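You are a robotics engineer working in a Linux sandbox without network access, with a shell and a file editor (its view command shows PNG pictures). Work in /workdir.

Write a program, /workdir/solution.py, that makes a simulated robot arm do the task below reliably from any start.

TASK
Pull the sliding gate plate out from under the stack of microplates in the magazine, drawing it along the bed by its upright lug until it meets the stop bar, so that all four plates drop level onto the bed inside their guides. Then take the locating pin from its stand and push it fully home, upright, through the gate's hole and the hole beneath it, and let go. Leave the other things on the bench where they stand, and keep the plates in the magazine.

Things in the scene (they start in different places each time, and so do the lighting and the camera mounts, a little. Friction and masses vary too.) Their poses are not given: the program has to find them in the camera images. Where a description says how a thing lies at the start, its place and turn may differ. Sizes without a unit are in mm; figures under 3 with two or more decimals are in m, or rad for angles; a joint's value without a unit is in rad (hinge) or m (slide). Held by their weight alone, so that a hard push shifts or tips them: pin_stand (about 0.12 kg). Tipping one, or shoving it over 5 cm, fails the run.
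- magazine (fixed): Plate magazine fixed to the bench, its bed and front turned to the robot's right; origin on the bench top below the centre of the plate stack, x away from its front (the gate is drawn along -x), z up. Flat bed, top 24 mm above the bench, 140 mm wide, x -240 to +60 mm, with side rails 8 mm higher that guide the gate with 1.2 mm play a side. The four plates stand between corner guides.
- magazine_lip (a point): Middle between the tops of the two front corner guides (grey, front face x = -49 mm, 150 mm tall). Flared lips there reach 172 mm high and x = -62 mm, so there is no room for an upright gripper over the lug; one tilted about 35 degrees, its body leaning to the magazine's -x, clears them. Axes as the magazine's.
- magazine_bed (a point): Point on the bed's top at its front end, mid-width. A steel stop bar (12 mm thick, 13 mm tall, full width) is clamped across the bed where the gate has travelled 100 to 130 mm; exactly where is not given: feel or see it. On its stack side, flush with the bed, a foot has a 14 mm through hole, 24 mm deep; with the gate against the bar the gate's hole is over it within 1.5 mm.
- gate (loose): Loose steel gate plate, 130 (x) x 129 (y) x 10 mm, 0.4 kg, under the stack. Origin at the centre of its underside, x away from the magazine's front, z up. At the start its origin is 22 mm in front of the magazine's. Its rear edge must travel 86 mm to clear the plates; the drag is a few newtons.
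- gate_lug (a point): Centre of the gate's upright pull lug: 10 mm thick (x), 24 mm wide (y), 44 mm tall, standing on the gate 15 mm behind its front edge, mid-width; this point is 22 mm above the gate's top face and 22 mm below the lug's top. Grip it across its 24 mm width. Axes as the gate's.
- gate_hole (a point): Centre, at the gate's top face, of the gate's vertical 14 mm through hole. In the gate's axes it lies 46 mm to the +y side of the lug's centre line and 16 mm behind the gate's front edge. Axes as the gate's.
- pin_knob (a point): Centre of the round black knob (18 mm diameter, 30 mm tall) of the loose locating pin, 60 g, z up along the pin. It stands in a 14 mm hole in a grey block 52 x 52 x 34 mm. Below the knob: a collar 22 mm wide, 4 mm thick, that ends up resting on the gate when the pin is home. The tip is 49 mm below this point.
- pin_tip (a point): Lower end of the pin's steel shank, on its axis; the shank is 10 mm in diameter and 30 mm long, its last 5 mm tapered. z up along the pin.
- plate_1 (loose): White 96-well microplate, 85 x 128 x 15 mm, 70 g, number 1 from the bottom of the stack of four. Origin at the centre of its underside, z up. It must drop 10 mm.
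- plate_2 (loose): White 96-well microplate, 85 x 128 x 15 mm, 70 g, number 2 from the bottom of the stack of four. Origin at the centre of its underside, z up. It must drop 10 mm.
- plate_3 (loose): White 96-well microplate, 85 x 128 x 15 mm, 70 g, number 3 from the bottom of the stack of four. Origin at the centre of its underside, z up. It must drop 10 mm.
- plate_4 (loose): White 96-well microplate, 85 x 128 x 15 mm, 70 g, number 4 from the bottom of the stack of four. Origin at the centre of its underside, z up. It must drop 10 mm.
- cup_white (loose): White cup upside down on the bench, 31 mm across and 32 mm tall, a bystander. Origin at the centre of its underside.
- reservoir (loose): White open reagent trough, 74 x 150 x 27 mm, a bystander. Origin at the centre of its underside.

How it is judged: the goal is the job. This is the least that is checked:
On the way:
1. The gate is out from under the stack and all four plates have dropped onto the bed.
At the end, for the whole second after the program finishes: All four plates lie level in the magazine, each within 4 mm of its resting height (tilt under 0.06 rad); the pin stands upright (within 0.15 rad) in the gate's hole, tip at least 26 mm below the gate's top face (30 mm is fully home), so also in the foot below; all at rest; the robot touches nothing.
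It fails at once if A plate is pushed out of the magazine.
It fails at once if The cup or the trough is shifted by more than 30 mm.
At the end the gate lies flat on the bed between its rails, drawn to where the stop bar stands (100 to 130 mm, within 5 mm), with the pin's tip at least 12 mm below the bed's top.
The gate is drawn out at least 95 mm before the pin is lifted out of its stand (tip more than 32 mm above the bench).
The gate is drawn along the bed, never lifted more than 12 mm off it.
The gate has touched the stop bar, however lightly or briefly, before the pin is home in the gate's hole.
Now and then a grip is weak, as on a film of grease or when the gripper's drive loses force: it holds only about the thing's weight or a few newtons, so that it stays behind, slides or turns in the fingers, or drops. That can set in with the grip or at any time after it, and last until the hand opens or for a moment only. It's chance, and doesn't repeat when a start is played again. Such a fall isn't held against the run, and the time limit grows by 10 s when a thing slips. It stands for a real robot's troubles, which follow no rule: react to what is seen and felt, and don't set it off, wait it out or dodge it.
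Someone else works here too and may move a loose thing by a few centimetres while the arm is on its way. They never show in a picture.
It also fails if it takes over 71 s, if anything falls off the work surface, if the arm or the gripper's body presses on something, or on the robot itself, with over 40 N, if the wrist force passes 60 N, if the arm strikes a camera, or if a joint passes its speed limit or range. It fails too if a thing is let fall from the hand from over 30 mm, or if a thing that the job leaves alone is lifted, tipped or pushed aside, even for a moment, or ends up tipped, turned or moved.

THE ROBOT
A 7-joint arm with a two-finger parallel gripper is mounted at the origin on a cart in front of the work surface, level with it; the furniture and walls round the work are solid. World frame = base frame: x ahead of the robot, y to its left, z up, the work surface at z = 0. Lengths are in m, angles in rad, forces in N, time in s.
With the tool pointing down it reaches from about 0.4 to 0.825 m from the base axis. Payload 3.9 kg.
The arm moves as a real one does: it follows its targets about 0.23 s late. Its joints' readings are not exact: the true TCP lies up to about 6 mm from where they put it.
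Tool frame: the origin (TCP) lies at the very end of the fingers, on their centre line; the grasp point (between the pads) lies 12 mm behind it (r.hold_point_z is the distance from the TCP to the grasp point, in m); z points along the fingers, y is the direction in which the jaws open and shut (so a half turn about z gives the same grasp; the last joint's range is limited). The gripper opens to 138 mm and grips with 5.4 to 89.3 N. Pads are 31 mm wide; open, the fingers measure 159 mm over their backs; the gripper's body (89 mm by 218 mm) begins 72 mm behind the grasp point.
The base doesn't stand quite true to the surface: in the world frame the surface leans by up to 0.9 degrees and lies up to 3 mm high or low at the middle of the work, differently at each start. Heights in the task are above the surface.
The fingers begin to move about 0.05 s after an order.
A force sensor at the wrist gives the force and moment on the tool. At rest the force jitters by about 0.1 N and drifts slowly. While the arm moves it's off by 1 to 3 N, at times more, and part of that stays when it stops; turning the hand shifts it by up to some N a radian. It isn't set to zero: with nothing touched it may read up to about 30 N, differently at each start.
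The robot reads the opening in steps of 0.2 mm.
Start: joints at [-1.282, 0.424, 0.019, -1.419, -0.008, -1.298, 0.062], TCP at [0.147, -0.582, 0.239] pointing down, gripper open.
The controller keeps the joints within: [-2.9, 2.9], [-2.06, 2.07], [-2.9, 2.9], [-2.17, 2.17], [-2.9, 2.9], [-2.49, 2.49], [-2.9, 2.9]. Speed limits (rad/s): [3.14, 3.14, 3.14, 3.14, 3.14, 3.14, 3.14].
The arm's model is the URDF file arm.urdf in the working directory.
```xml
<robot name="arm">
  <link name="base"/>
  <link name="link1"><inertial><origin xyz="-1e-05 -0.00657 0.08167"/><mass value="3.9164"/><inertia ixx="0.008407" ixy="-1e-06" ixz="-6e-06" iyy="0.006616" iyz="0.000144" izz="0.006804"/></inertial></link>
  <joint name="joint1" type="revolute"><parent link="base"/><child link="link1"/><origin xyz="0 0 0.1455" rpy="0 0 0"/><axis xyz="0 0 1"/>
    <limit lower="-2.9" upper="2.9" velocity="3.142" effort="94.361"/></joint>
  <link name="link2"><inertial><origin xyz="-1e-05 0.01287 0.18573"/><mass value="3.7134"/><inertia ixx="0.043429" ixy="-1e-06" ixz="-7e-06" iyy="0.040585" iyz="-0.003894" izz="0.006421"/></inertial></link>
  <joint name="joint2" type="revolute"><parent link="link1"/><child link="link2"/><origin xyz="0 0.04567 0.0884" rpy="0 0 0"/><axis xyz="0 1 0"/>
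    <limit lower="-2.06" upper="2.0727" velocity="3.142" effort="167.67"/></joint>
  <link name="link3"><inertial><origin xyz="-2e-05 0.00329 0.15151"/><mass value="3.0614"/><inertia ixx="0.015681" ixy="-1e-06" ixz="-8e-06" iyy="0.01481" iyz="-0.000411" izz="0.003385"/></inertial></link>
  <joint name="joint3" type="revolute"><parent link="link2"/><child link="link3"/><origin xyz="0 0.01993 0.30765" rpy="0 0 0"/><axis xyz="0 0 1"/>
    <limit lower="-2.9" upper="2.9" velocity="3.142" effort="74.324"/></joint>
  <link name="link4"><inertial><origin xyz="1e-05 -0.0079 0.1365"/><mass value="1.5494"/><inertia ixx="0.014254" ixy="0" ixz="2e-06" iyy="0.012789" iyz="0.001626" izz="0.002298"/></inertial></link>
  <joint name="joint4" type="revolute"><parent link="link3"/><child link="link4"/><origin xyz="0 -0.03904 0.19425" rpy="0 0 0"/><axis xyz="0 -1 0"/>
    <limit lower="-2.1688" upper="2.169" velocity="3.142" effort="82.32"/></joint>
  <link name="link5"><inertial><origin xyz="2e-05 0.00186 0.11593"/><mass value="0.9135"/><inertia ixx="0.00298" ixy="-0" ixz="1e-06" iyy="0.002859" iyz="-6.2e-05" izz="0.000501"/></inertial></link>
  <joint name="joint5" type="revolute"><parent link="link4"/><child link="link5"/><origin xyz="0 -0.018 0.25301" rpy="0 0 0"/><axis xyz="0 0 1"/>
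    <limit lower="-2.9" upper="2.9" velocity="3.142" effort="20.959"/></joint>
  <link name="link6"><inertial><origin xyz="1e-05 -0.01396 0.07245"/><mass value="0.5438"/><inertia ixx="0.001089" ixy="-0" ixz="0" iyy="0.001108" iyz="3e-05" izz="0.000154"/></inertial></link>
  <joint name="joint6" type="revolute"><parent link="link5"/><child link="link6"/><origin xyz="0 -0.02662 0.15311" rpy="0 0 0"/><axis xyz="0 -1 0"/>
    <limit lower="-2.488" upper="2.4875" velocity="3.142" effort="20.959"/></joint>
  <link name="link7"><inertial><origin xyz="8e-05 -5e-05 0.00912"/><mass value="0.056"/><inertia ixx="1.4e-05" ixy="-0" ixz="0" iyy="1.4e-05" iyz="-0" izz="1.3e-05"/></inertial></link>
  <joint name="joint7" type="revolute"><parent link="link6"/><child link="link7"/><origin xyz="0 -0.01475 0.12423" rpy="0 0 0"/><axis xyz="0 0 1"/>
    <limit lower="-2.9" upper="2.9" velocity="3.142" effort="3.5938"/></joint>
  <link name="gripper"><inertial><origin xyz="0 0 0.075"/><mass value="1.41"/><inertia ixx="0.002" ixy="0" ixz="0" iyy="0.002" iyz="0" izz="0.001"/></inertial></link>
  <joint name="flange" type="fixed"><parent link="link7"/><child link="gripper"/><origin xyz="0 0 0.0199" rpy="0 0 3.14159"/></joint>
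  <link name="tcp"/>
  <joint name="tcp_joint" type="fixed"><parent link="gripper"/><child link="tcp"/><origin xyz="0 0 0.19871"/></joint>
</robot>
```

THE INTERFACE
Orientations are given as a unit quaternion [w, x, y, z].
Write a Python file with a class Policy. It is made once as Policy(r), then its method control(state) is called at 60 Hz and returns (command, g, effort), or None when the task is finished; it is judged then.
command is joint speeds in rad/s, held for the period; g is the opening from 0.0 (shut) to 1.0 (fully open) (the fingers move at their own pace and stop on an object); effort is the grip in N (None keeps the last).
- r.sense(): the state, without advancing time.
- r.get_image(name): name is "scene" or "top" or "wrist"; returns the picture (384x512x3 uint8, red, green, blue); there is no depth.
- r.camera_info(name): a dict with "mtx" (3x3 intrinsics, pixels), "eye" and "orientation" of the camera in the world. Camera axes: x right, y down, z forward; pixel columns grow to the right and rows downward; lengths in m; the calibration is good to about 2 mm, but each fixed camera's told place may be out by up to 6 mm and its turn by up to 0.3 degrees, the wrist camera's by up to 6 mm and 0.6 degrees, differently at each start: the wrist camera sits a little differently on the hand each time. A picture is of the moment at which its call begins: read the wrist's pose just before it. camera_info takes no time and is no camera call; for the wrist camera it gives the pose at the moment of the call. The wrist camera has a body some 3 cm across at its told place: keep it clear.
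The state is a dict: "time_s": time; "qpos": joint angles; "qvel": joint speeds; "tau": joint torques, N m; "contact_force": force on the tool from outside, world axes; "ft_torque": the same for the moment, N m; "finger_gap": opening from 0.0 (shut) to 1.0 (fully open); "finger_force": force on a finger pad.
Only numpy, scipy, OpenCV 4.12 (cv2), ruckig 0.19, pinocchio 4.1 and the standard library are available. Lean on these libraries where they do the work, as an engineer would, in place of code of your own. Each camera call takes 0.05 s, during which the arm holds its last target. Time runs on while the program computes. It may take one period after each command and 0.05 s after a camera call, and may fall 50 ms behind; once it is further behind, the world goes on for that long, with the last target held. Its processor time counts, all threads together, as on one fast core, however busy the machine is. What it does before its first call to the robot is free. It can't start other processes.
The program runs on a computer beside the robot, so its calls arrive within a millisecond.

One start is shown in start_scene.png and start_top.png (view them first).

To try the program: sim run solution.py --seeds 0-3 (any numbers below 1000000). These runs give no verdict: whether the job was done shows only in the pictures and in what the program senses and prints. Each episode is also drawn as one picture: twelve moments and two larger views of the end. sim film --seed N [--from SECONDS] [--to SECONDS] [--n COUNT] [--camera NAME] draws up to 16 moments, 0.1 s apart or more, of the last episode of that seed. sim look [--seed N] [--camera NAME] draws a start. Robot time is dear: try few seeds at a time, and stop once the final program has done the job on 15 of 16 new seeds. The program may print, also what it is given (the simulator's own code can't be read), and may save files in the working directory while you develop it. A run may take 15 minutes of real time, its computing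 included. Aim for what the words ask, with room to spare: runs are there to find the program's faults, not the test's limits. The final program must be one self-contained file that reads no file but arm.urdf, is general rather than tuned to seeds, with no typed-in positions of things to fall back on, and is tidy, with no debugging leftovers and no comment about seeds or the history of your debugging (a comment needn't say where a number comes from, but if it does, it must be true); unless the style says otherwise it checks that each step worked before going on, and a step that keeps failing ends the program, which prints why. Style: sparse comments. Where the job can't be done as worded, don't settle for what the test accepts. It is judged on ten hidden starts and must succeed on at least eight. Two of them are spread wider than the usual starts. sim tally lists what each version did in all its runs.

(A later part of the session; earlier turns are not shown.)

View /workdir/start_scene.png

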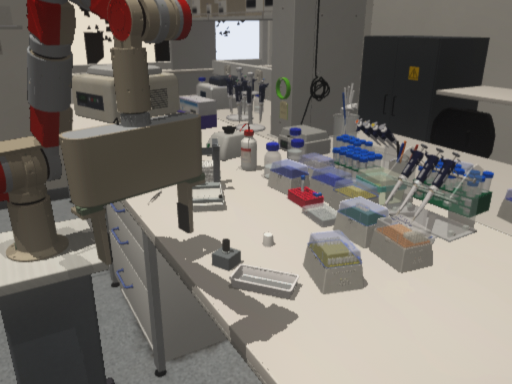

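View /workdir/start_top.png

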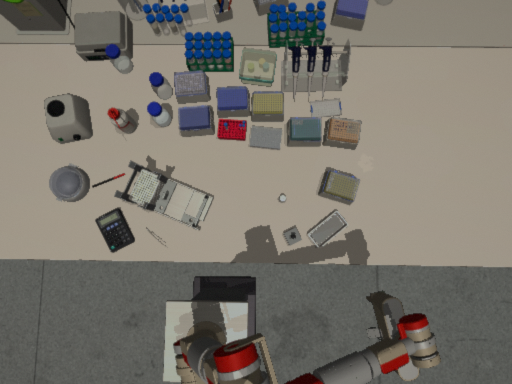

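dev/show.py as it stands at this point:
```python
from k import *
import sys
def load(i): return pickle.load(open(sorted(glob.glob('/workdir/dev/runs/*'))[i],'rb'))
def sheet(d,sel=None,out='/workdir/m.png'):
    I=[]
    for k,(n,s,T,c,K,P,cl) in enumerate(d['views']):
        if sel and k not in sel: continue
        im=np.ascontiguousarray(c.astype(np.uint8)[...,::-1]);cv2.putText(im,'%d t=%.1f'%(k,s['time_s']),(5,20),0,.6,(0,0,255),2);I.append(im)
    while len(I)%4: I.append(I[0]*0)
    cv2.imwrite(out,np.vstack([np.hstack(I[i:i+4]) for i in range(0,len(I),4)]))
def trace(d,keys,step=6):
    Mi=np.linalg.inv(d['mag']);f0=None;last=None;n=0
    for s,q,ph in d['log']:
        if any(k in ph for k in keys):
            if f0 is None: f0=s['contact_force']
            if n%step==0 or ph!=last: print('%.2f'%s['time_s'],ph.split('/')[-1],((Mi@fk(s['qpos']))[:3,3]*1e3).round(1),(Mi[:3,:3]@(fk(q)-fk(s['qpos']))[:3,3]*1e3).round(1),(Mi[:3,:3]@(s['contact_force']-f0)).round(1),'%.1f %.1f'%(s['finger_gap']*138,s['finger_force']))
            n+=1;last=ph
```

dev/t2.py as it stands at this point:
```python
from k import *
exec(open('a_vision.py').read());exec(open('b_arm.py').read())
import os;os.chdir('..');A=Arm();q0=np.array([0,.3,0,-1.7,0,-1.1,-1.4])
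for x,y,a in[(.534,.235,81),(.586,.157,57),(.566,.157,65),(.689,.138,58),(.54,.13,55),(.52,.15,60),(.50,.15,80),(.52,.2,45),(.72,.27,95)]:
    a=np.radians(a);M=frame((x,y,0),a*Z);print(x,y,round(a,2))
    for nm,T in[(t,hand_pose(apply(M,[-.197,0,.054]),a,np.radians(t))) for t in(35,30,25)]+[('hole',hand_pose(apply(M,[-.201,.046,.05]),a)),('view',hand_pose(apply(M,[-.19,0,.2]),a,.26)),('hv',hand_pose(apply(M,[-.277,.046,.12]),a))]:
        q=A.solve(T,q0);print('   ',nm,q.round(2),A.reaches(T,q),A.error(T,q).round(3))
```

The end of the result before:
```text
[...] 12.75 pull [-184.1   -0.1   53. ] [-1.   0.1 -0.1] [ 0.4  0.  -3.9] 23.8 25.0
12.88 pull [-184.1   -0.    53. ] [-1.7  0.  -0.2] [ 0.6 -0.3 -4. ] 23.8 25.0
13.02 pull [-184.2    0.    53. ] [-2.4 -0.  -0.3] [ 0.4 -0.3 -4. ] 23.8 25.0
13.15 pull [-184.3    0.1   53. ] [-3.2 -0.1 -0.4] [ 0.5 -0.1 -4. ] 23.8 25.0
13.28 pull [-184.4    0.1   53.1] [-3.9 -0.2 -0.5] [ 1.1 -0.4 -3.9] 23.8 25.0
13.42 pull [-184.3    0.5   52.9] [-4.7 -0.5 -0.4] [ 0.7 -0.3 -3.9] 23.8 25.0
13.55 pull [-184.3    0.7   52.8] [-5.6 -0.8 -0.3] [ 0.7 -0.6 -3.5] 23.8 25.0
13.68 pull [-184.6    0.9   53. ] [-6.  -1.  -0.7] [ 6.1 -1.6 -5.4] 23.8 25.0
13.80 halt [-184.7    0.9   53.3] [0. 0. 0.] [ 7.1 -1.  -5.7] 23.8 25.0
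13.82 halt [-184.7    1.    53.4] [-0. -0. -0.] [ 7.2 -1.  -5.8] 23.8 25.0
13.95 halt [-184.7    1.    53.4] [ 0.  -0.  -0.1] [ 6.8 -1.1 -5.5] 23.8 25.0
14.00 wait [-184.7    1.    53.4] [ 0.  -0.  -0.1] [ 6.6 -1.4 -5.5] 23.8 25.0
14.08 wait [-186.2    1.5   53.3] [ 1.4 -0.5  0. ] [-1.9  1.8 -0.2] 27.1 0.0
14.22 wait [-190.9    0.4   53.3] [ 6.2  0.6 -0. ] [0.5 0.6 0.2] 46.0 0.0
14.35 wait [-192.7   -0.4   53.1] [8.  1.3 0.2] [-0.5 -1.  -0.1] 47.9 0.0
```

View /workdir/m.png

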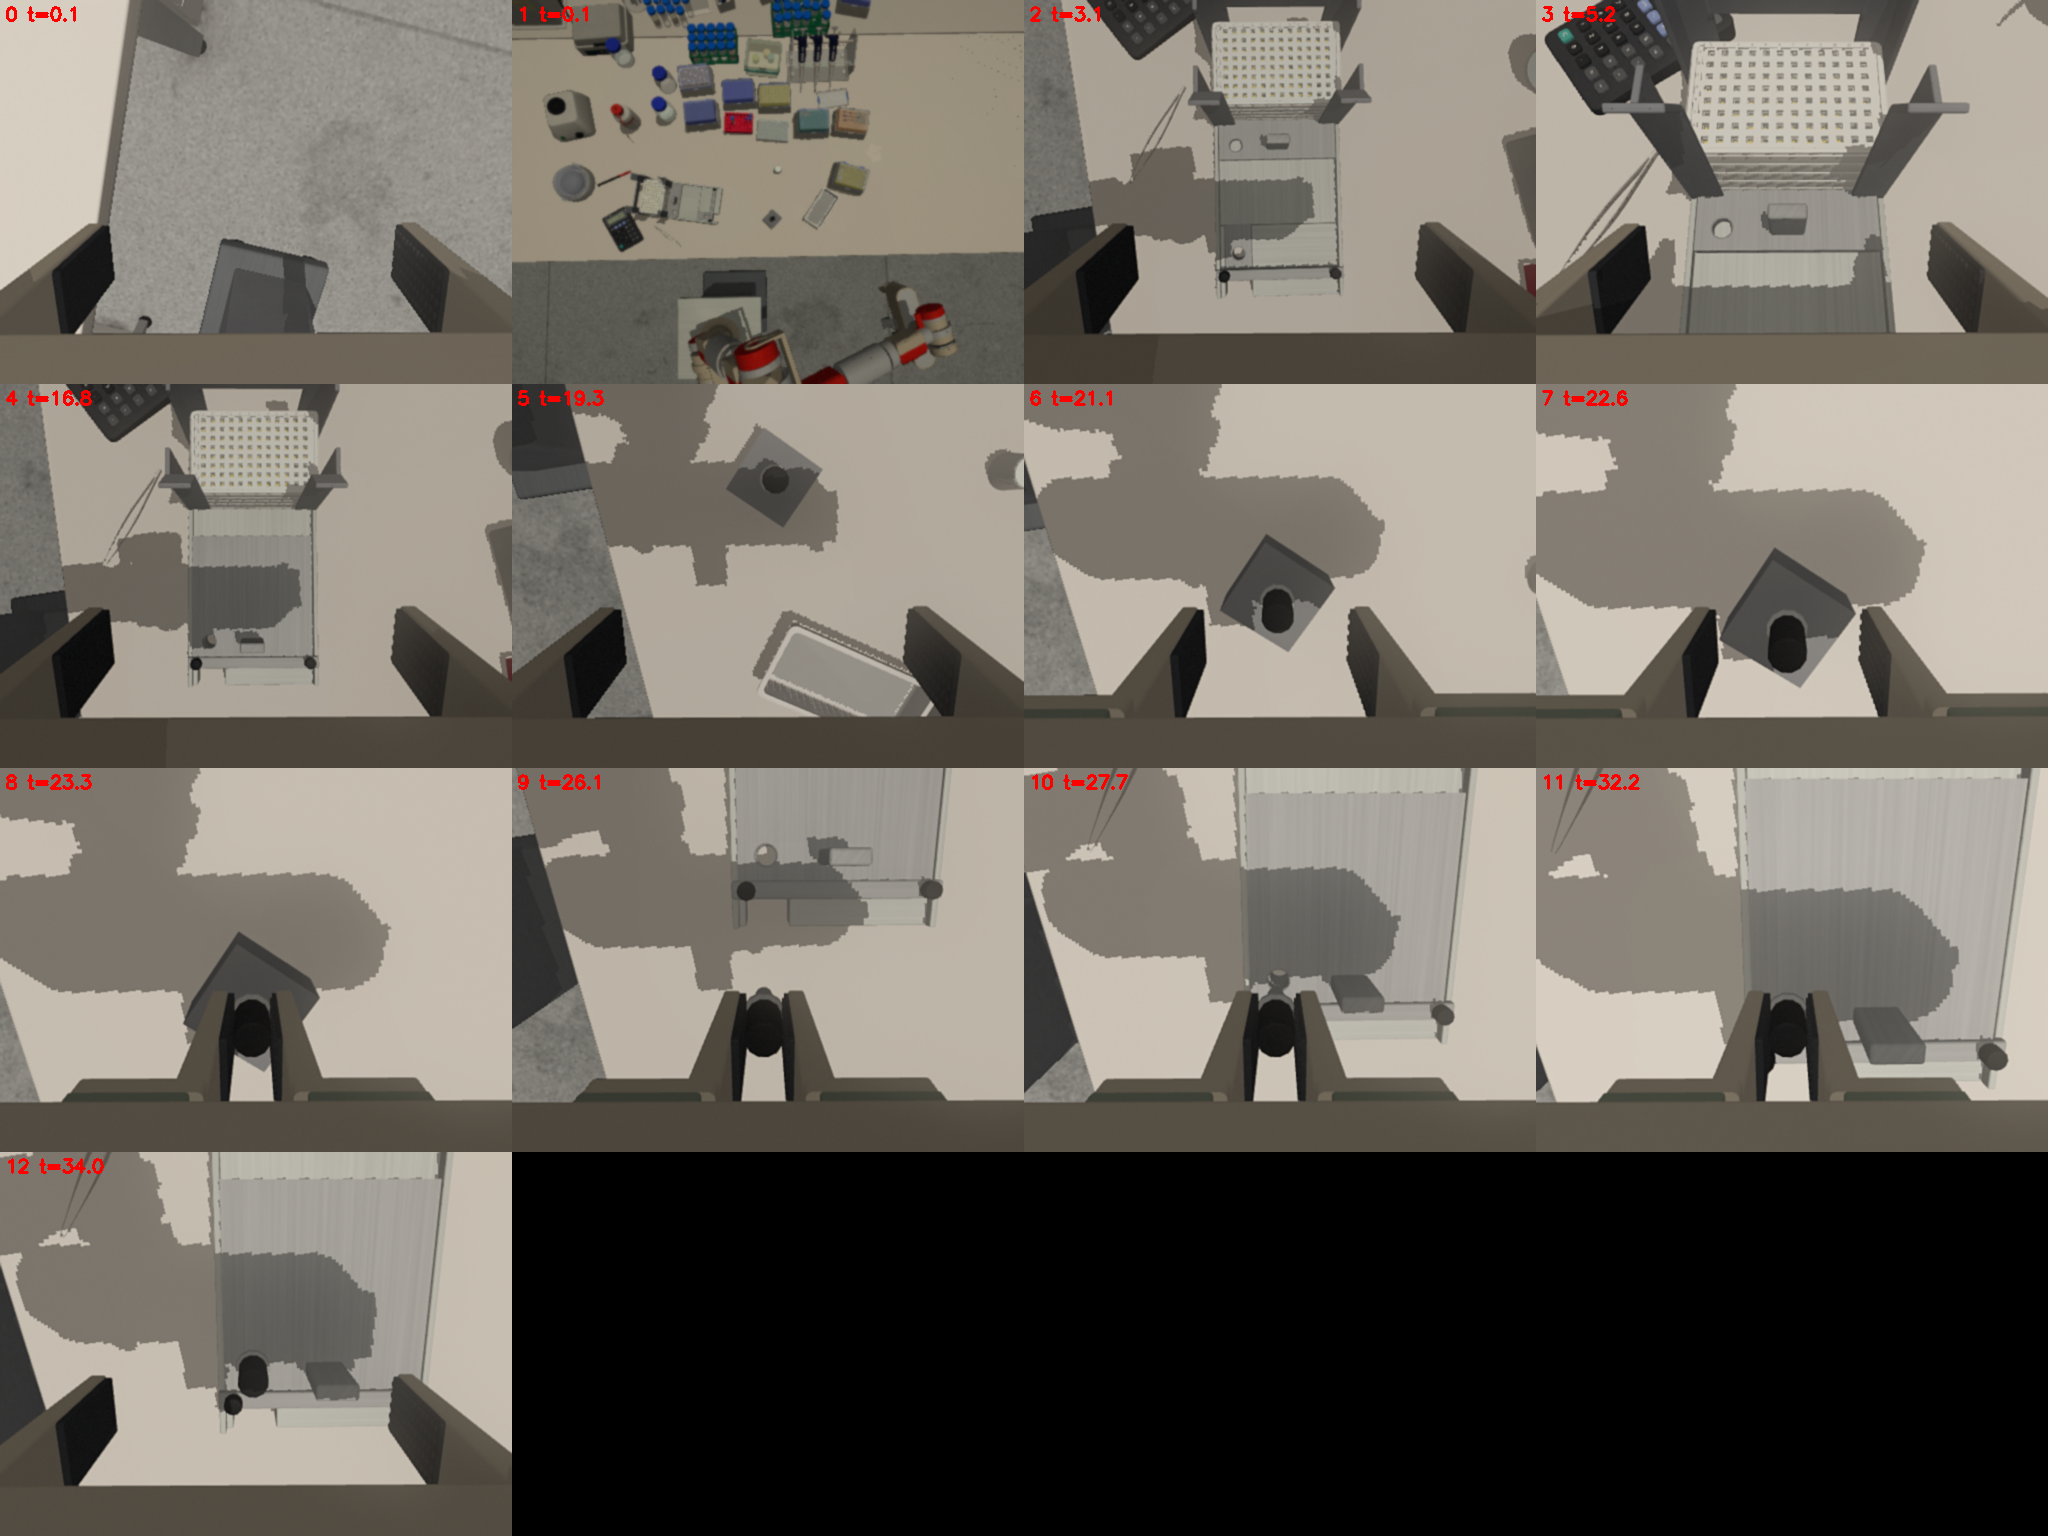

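```bash
cd /workdir/dev; python3 -c "
from show import *
d=load(-1);d['log']=[l for l in d['log'] if l[0]['time_s']>21];trace(d,['lock_gate'],10)
z=lambda i:cv2.resize((255*(d['views'][i][3][180:320,190:320,::-1].astype(float)/255)**.6).astype(np.uint8),None,fx=4,fy=4,interpolation=cv2.INTER_CUBIC)
cv2.imwrite('../m.png',np.hstack([z(8),z(9),z(10),z(11)]))"
```

View /workdir/m.png

```text
21.02 settle [-449.9   23.1   80.6] [ 1.4 -0.5 -0. ] [0. 0. 0.] 70.0 0.0
21.15 glide [-449.2   22.9   80.5] [ 0. -0. -0.] [ 0.  -0.1 -0.5] 70.0 0.0
21.23 glide [-448.9   22.8   80.5] [-0.3  0.1 -0.3] [ 0.2 -0.  -0.2] 70.0 0.0
21.40 glide [-448.6   22.6   80. ] [-0.4  0.1 -5.1] [0.2 0.1 0.1] 70.0 0.0
21.57 glide [-448.    22.3   76.2] [ -0.7   0.2 -10.9] [-0.2  0.1  0.3] 70.0 0.0
21.73 glide [-447.7   22.2   68.6] [ -0.6   0.1 -14. ] [-0.3 -0.2  1. ] 70.0 0.0
21.90 glide [-447.4   22.1   58.9] [ -0.6   0.1 -13.5] [-0.3  0.6  0.3] 70.0 0.0
22.07 glide [-447.1   22.    49.6] [-0.7  0.1 -9. ] [ 0.3 -0.8 -0. ] 70.0 0.0
22.12 wait [-447.    22.    47.3] [-0.8  0.1 -6.9] [ 0.6 -0.1 -0.4] 70.0 0.0
22.23 wait [-446.9   21.9   43.6] [-0.9  0.2 -3.1] [ 0.2 -0.4 -0.1] 70.0 0.0
22.40 wait [-446.9   21.8   41.4] [-0.9  0.3 -0.9] [0.4 0.2 0.1] 70.0 0.0
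22.57 settle [-446.9   21.8   40.7] [-0.9  0.3 -0.3] [0.3 0.1 0.1] 70.0 0.0
22.63 grip [-446.9   21.8   40.6] [-0. -0.  0.] [0.1 0.2 0.2] 70.0 0.0
22.78 grip [-446.9   21.8   40.5] [-0.  -0.   0.1] [0.3 0.1 0.3] 64.1 0.0
22.95 grip [-446.9   21.8   40.4] [-0.  -0.   0.2] [ 0.5 -0.   0.4] 22.6 0.0
23.12 grip [-446.9   21.8   40.5] [0.  0.  0.2] [ 0.3 -0.1  0.8] 17.5 20.0
23.28 glide [-446.9   21.8   40.5] [-0.   0.   0.2] [0.4 0.3 0.6] 17.5 20.0
23.50 glide [-446.8   21.8   40.5] [-0.2  0.1  5.1] [0.2 0.4 0.6] 17.5 20.0
23.67 glide [-446.5   22.7   40.5] [-0.8 -0.7 16.2] [-0.1 -0.1 -0.7] 17.5 19.9
23.83 glide [-445.9   26.2   47.9] [-1.9 -4.  23.3] [-0.1 -0.1 -1.3] 17.5 19.9
24.00 glide [-446.6   24.5   63.3] [-1.6 -2.  23.3] [ 1.2 -0.2 -0.8] 17.5 19.9
24.17 glide [-447.2   23.    79.1] [-1.4 -0.3 21. ] [ 0.5  0.2 -0.3] 17.5 19.9
24.33 glide [-447.5   22.8   93.3] [-1.4  0.1 15.7] [-0.7 -0.4 -0.5] 17.5 19.9
24.47 swing [-447.6   23.3  102.1] [-1.4 -0.3  9. ] [ 0.  -0.3 -0.4] 17.5 19.9
24.50 swing [-447.6   23.4  103.8] [-1.2 -0.5  7.4] [ 0.4 -0.3 -0.4] 17.5 19.9
24.67 swing [-447.7   23.2  108.7] [8.3 2.1 3.4] [ 0.3 -0.2 -0.7] 17.5 19.9
24.83 swing [-442.1   21.   113.1] [37.2  5.3 -0.7] [-0.7  0.  -0.5] 17.5 19.9
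25.00 swing [-416.    21.   113.9] [64.6  6.5 -1. ] [-1.3 -0.9 -1. ] 17.5 19.9
25.17 swing [-371.3   23.2  114.6] [70.3 11.7 -1.4] [-0.2 -0.9  0. ] 17.5 19.9
25.33 swing [-322.1   28.1  115.1] [48.  17.3 -2. ] [ 0.3 -0.  -0.6] 17.5 19.9
25.50 swing [-285.8   37.3  115.5] [16.7 12.  -1.8] [ 0.2  0.  -1.4] 17.5 19.9
25.55 wait [-279.4   40.3  115.4] [10.4  9.  -1.7] [ 0.1 -0.  -1.8] 17.5 19.9
25.67 wait [-271.8   44.7  115. ] [ 2.7  4.6 -1.3] [-0.3 -0.2 -0.6] 17.5 19.9
25.83 wait [-269.    47.8  114.1] [-0.   1.5 -0.4] [-0.1 -0.1 -0.2] 17.5 19.9
26.00 settle [-268.8   48.8  113.6] [-0.2  0.5  0.1] [ 0.1 -0.1 -0.6] 17.5 19.9
26.08 glide [-268.8   49.1  113.5] [ 0.1 -0.  -0. ] [ 0.1 -0.3 -0.6] 17.5 19.9
26.22 glide [-269.    49.2  113.5] [ 2.2 -0.1 -0.4] [ 0.1 -0.1 -0.7] 17.5 19.9
26.38 glide [-267.6   49.1  113.4] [11.2 -0.2 -2.6] [-0.   0.2 -0.6] 17.5 19.9
26.55 glide [-263.4   48.2  113.4] [23.4  0.6 -6.2] [-0.9  0.1 -0.8] 17.5 19.9
26.72 glide [-248.1   48.3  110.3] [26.7  0.3 -7.3] [ 1.2  0.8 -0.5] 17.5 19.9
26.88 glide [-228.3   50.   105. ] [23.9 -1.5 -5.7] [ 0.3  0.2 -0.3] 17.5 19.9
27.05 glide [-210.    52.4   99.5] [17.6 -4.  -2.9] [ 2.3  0.9 -0.2] 17.5 19.9
27.20 wait [-199.4   51.7   96.8] [10.4 -3.3 -0.9] [ 0.  -0.3 -0.4] 17.5 19.9
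27.22 wait [-198.2   51.4   96.7] [ 9.2 -3.  -0.8] [ 0.6 -0.3 -0.3] 17.5 19.9
27.38 wait [-191.9   49.7   95.9] [ 3.  -1.4 -0.1] [ 0.8  0.1 -0.5] 17.5 19.9
27.55 wait [-190.1   49.    95.8] [ 1.1 -0.6  0.1] [-0.1 -0.  -0.6] 17.5 19.9
27.65 settle [-189.7   48.8   95.8] [ 0.7 -0.5  0.1] [ 0.   0.1 -0.9] 17.5 19.9
27.72 glide [-189.6   48.8   95.8] [ 0. -0. -0.] [ 0.1  0.1 -0.7] 17.5 19.9
27.93 glide [-189.2   48.6   95.7] [-0.1  0.1 -2.9] [ 0.2  0.1 -0.5] 17.5 19.9
28.10 glide [-188.6   47.3   94.2] [-0.4  1.1 -6.2] [ 0.3 -0.3 -0.3] 17.5 19.9
28.27 lock_gate [-187.8   45.    91.6] [-1.1  3.3 -5.9] [-0.1  0.  -0.5] 17.5 19.9
28.43 lock_gate [-187.7   45.    88.4] [-1.1  3.2 -4.7] [-0.2  0.1 -1. ] 17.5 19.9
28.60 lock_gate [-188.3   46.9   85.3] [-0.4  1.3 -3.6] [-0.1 -0.2 -0.4] 17.5 19.9
28.77 lock_gate [-188.5   47.5   82.9] [-0.2  0.7 -3.2] [ 0.2 -0.3 -0.3] 17.5 19.9
28.93 lock_gate [-188.5   47.7   80.7] [-0.2  0.4 -3. ] [ 0.3 -0.1 -0.5] 17.5 19.9
29.10 lock_gate [-188.5   47.8   78.7] [-0.1  0.3 -3. ] [ 0.4 -0.1 -0.8] 17.5 19.9
29.27 lock_gate [-188.4   47.9   76.6] [-0.3  0.2 -2.9] [-0.   0.1 -0.6] 17.5 19.9
29.43 lock_gate [-188.3   47.9   74.6] [-0.3  0.2 -2.9] [ 0.4 -0.1 -0.6] 17.5 19.9
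29.60 lock_gate [-188.3   47.9   72.6] [-0.3  0.2 -2.9] [ 0.3 -0.3 -0.3] 17.5 19.9
29.77 lock_gate [-188.3   47.8   70.6] [-0.3  0.2 -2.9] [ 0.1  0.3 -0.6] 17.5 19.9
29.93 lock_gate [-188.2   47.8   68.6] [-0.3  0.2 -2.9] [ 0.1 -0.  -0.6] 17.5 19.9
30.10 lock_gate [-188.2   47.8   66.6] [-0.3  0.2 -2.9] [ 0.2  0.4 -0.4] 17.5 19.9
30.27 lock_gate [-188.1   47.8   64.6] [-0.3  0.2 -2.9] [ 0.3 -0.2 -0.5] 17.5 19.9
30.43 lock_gate [-188.    47.8   62.6] [-0.4  0.2 -2.9] [ 0.3 -0.5 -0.5] 17.5 19.9
30.60 lock_gate [-188.    47.8   60.6] [-0.4  0.1 -2.9] [ 0.5 -0.3 -0.5] 17.5 19.9
30.77 lock_gate [-188.    47.7   58.6] [-0.4  0.2 -2.9] [ 0.2  0.4 -0.8] 17.5 19.9
30.93 lock_gate [-187.9   47.7   56.6] [-0.4  0.2 -2.9] [-0.  -0.4 -0.6] 17.5 19.9
31.10 lock_gate [-187.9   47.7   54.6] [-0.4  0.2 -2.9] [ 0.1 -0.4 -0.6] 17.5 19.9
31.27 lock_gate [-187.9   47.7   52.6] [-0.4  0.2 -2.9] [ 0.1 -0.2 -0.3] 17.5 19.9
31.43 lock_gate [-187.8   47.6   50.6] [-0.4  0.1 -2.9] [-0.1 -0.   0. ] 17.5 19.9
31.60 lock_gate [-187.8   47.6   48.6] [-0.4  0.1 -2.9] [ 0.   0.3 -0.6] 17.5 19.9
31.77 lock_gate [-187.8   47.6   46.6] [-0.4  0.1 -2.9] [-0.  -0.1 -0.6] 17.5 19.9
31.93 lock_gate [-187.7   47.6   44.6] [-0.4  0.1 -2.9] [ 0.3  0.  -0.6] 17.5 19.9
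32.05 halt [-187.7   47.3   44. ] [0. 0. 0.] [-0.1  1.9  8.7] 17.5 20.0
32.10 halt [-187.7   47.3   43.9] [0.  0.  0.1] [-0.3  2.9 12.3] 17.5 20.0
32.25 wait [-187.7   47.3   43.9] [-0.  0.  0.] [-1.1  2.7 12.5] 17.5 20.0
32.32 wait [-187.7   47.3   43.9] [-0.  0.  0.] [-0.7  2.8 12.2] 17.5 20.0
32.48 wait [-187.5   47.    43.6] [-0.2  0.3  0.4] [-0.1  0.5  1.8] 28.9 0.0
32.65 wait [-187.1   46.5   43.1] [-0.6  0.8  0.8] [ 0.4 -0.3 -1.1] 29.9 0.0
32.70 glide [-187.3   46.6   43.4] [-0.4  0.7  0.6] [-0.1  0.1  0.9] 29.9 0.0
32.82 glide [-187.7   47.8   43.4] [-0.1 -0.4  4.7] [0.3 0.2 0.8] 29.9 0.0
32.98 glide [-188.5   50.3   43.8] [ 0.5 -2.7 17.8] [ 0.3 -0.1 -0.6] 29.9 0.0
33.15 glide [-189.    51.3   53.9] [ 0.7 -3.6 24.1] [0.6 0.7 0. ] 29.9 0.0
33.32 glide [-188.3   48.8   70.1] [-0.2 -0.9 20.6] [-0.2 -0.1  0.2] 29.9 0.0
33.45 wait [-188.1   48.    81.7] [-0.4 -0.1 12.2] [ 0.5 -0.4  0.6] 29.9 0.0
33.48 wait [-188.2   47.9   84. ] [-0.4  0.   9.9] [0.2 0.4 0.2] 29.9 0.0
33.65 wait [-188.2   47.8   90.9] [-0.3  0.1  3.1] [0.3 0.  0.3] 59.7 0.0
33.82 wait [-188.3   47.9   93. ] [-0.3  0.   1. ] [ 0.3 -0.1 -0.1] 104.5 0.0
33.90 settle [-188.3   47.9   93.4] [-0.3  0.   0.6] [ 0.2  0.1 -0. ] 127.1 0.0
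```

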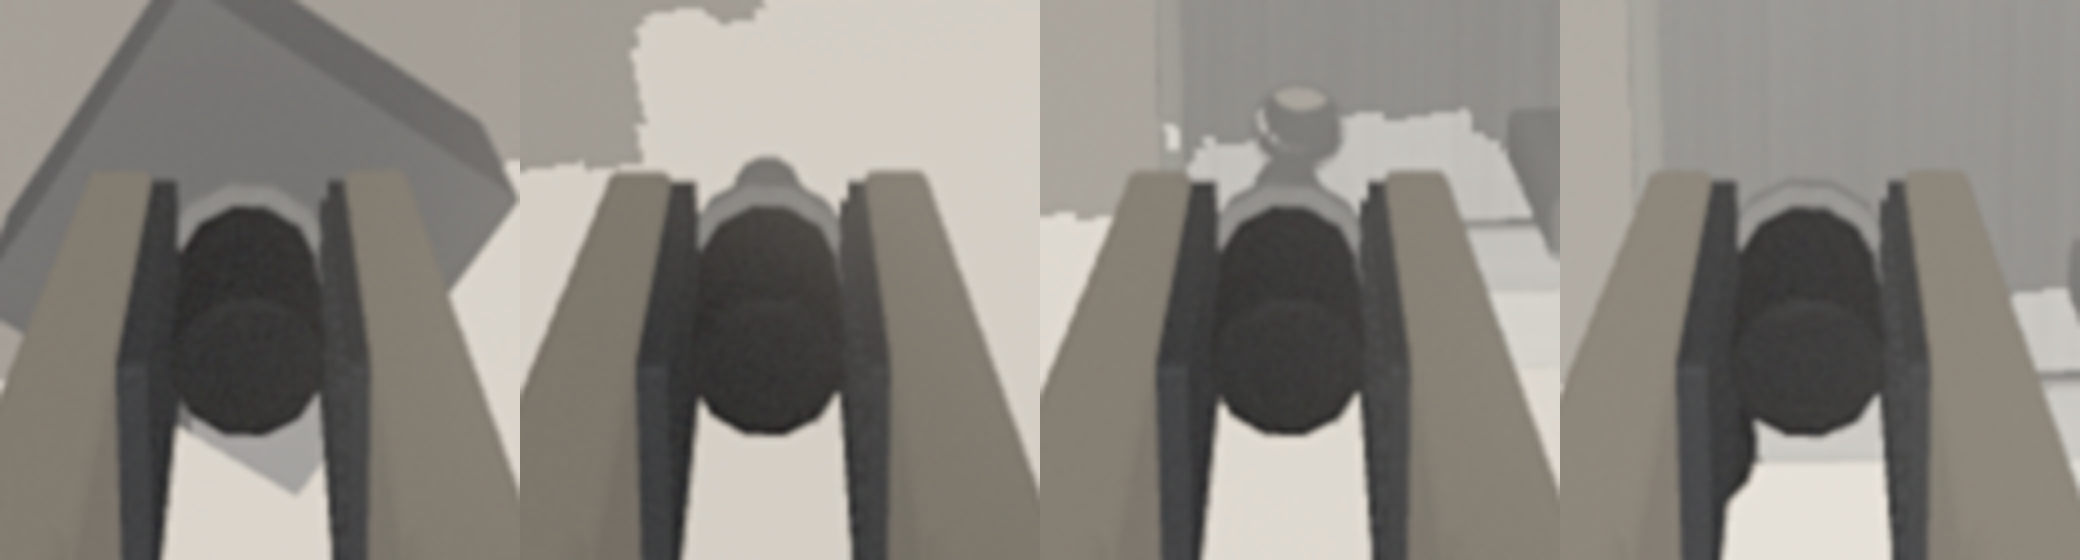

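```bash
cd /workdir/dev; cat > ld.py <<'E'
from show import *
exec(open('a_vision.py').read());exec(open('b_arm.py').read())
def views(d):
    V=[]
    for n,s,T,c,K,P,cl in d['views']:
        v=View(np.zeros((384,512,3)),K,P);v.colour=c.astype(np.float32);v.tone=np.log(v.colour.mean(2)+10);v.clear=cl.astype(np.float32);v.tool=T;V.append(v)
    return V
def draw(v,E,T,half=70,z=4,c=None):
    uv=v.project(E[:,:3],T);c=(uv.mean(0) if c is None else np.array(c)).astype(int).clip(half,[512-half,384-half])-half
    o=cv2.resize((255*(v.colour[c[1]:c[1]+2*half,c[0]:c[0]+2*half,::-1]/255)**.6).astype(np.uint8),None,fx=z,fy=z,interpolation=cv2.INTER_CUBIC)
    for p in uv: cv2.circle(o,tuple(((p-c+.5)*z).astype(int).tolist()),1,(0,0,255),-1)
    return o
E
python3 -c "
from ld import *
d=load(-1);V=views(d);K0=frame((.45,-.21,.0483));I=[]
for ids in([5,6],[5,7],[6,7],[7],[5,6,7]):
    T,_,s=fit([V[i] for i in ids],lambda e,t:knob_edges(e),K0,[.01]*3+[.003]*3,reaches=(3,2,2,1.5));print(ids,T[:3,3],s,apply(np.linalg.inv(V[7].tool),T[:3,3]))
for i in(5,6,7):I.append(draw(V[i],knob_edges(V[i].eye(T)),T))
M=d['mag']
for ids in([9],[9,10],[9,11],[9,12],[4,9,10,12]):
    G,tr,s=fit_magazine([V[i] for i in ids],M,(.118,.118));print(ids,apply(G,GATE_HOLE-tr[0]*X),tr,s)
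T,_,s=fit([V[12]],lambda e,t:knob_edges(e),frame((.4617,.0499,.049)),[1e-4,1e-4,.01]+[.003]*3);print(T[:3,3],s)
I.append(draw(V[12],knob_edges(V[12].eye(T)),T))
cv2.imwrite('../m.png',np.hstack(I))
"
```

View /workdir/m.png

```text
[5, 6] [ 0.45   -0.2099  0.0483] 0.8297872340425532 [-0.0009 -0.0003 -0.0039]
[5, 7] [ 0.4499 -0.2099  0.0487] 0.826530612244898 [-0.001  -0.0004 -0.0043]
[6, 7] [ 0.4493 -0.213   0.0434] 0.7767857142857143 [-0.0041 -0.0005  0.0011]
[7] [ 0.449  -0.2144  0.0411] 0.9310344827586207 [-0.0055 -0.0007  0.0033]
[5, 6, 7] [ 0.4499 -0.2099  0.0485] 0.7828947368421053 [-0.001  -0.0004 -0.0041]
[9] [0.4619 0.0493 0.0329] [0.118  0.1181] 0.8012048192771084
[9, 10] [0.4621 0.0492 0.0319] [0.1179 0.1181] 0.7147147147147147
[9, 11] [0.4622 0.0492 0.0319] [0.1179 0.1181] 0.7161716171617162
[9, 12] [0.4621 0.0494 0.032 ] [0.1179 0.1182] 0.7160493827160493
[4, 9, 10, 12] [0.4623 0.0492 0.0317] [0.1177 0.1179] 0.6919831223628692
[0.4618 0.0499 0.047 ] 0.7037037037037037
```

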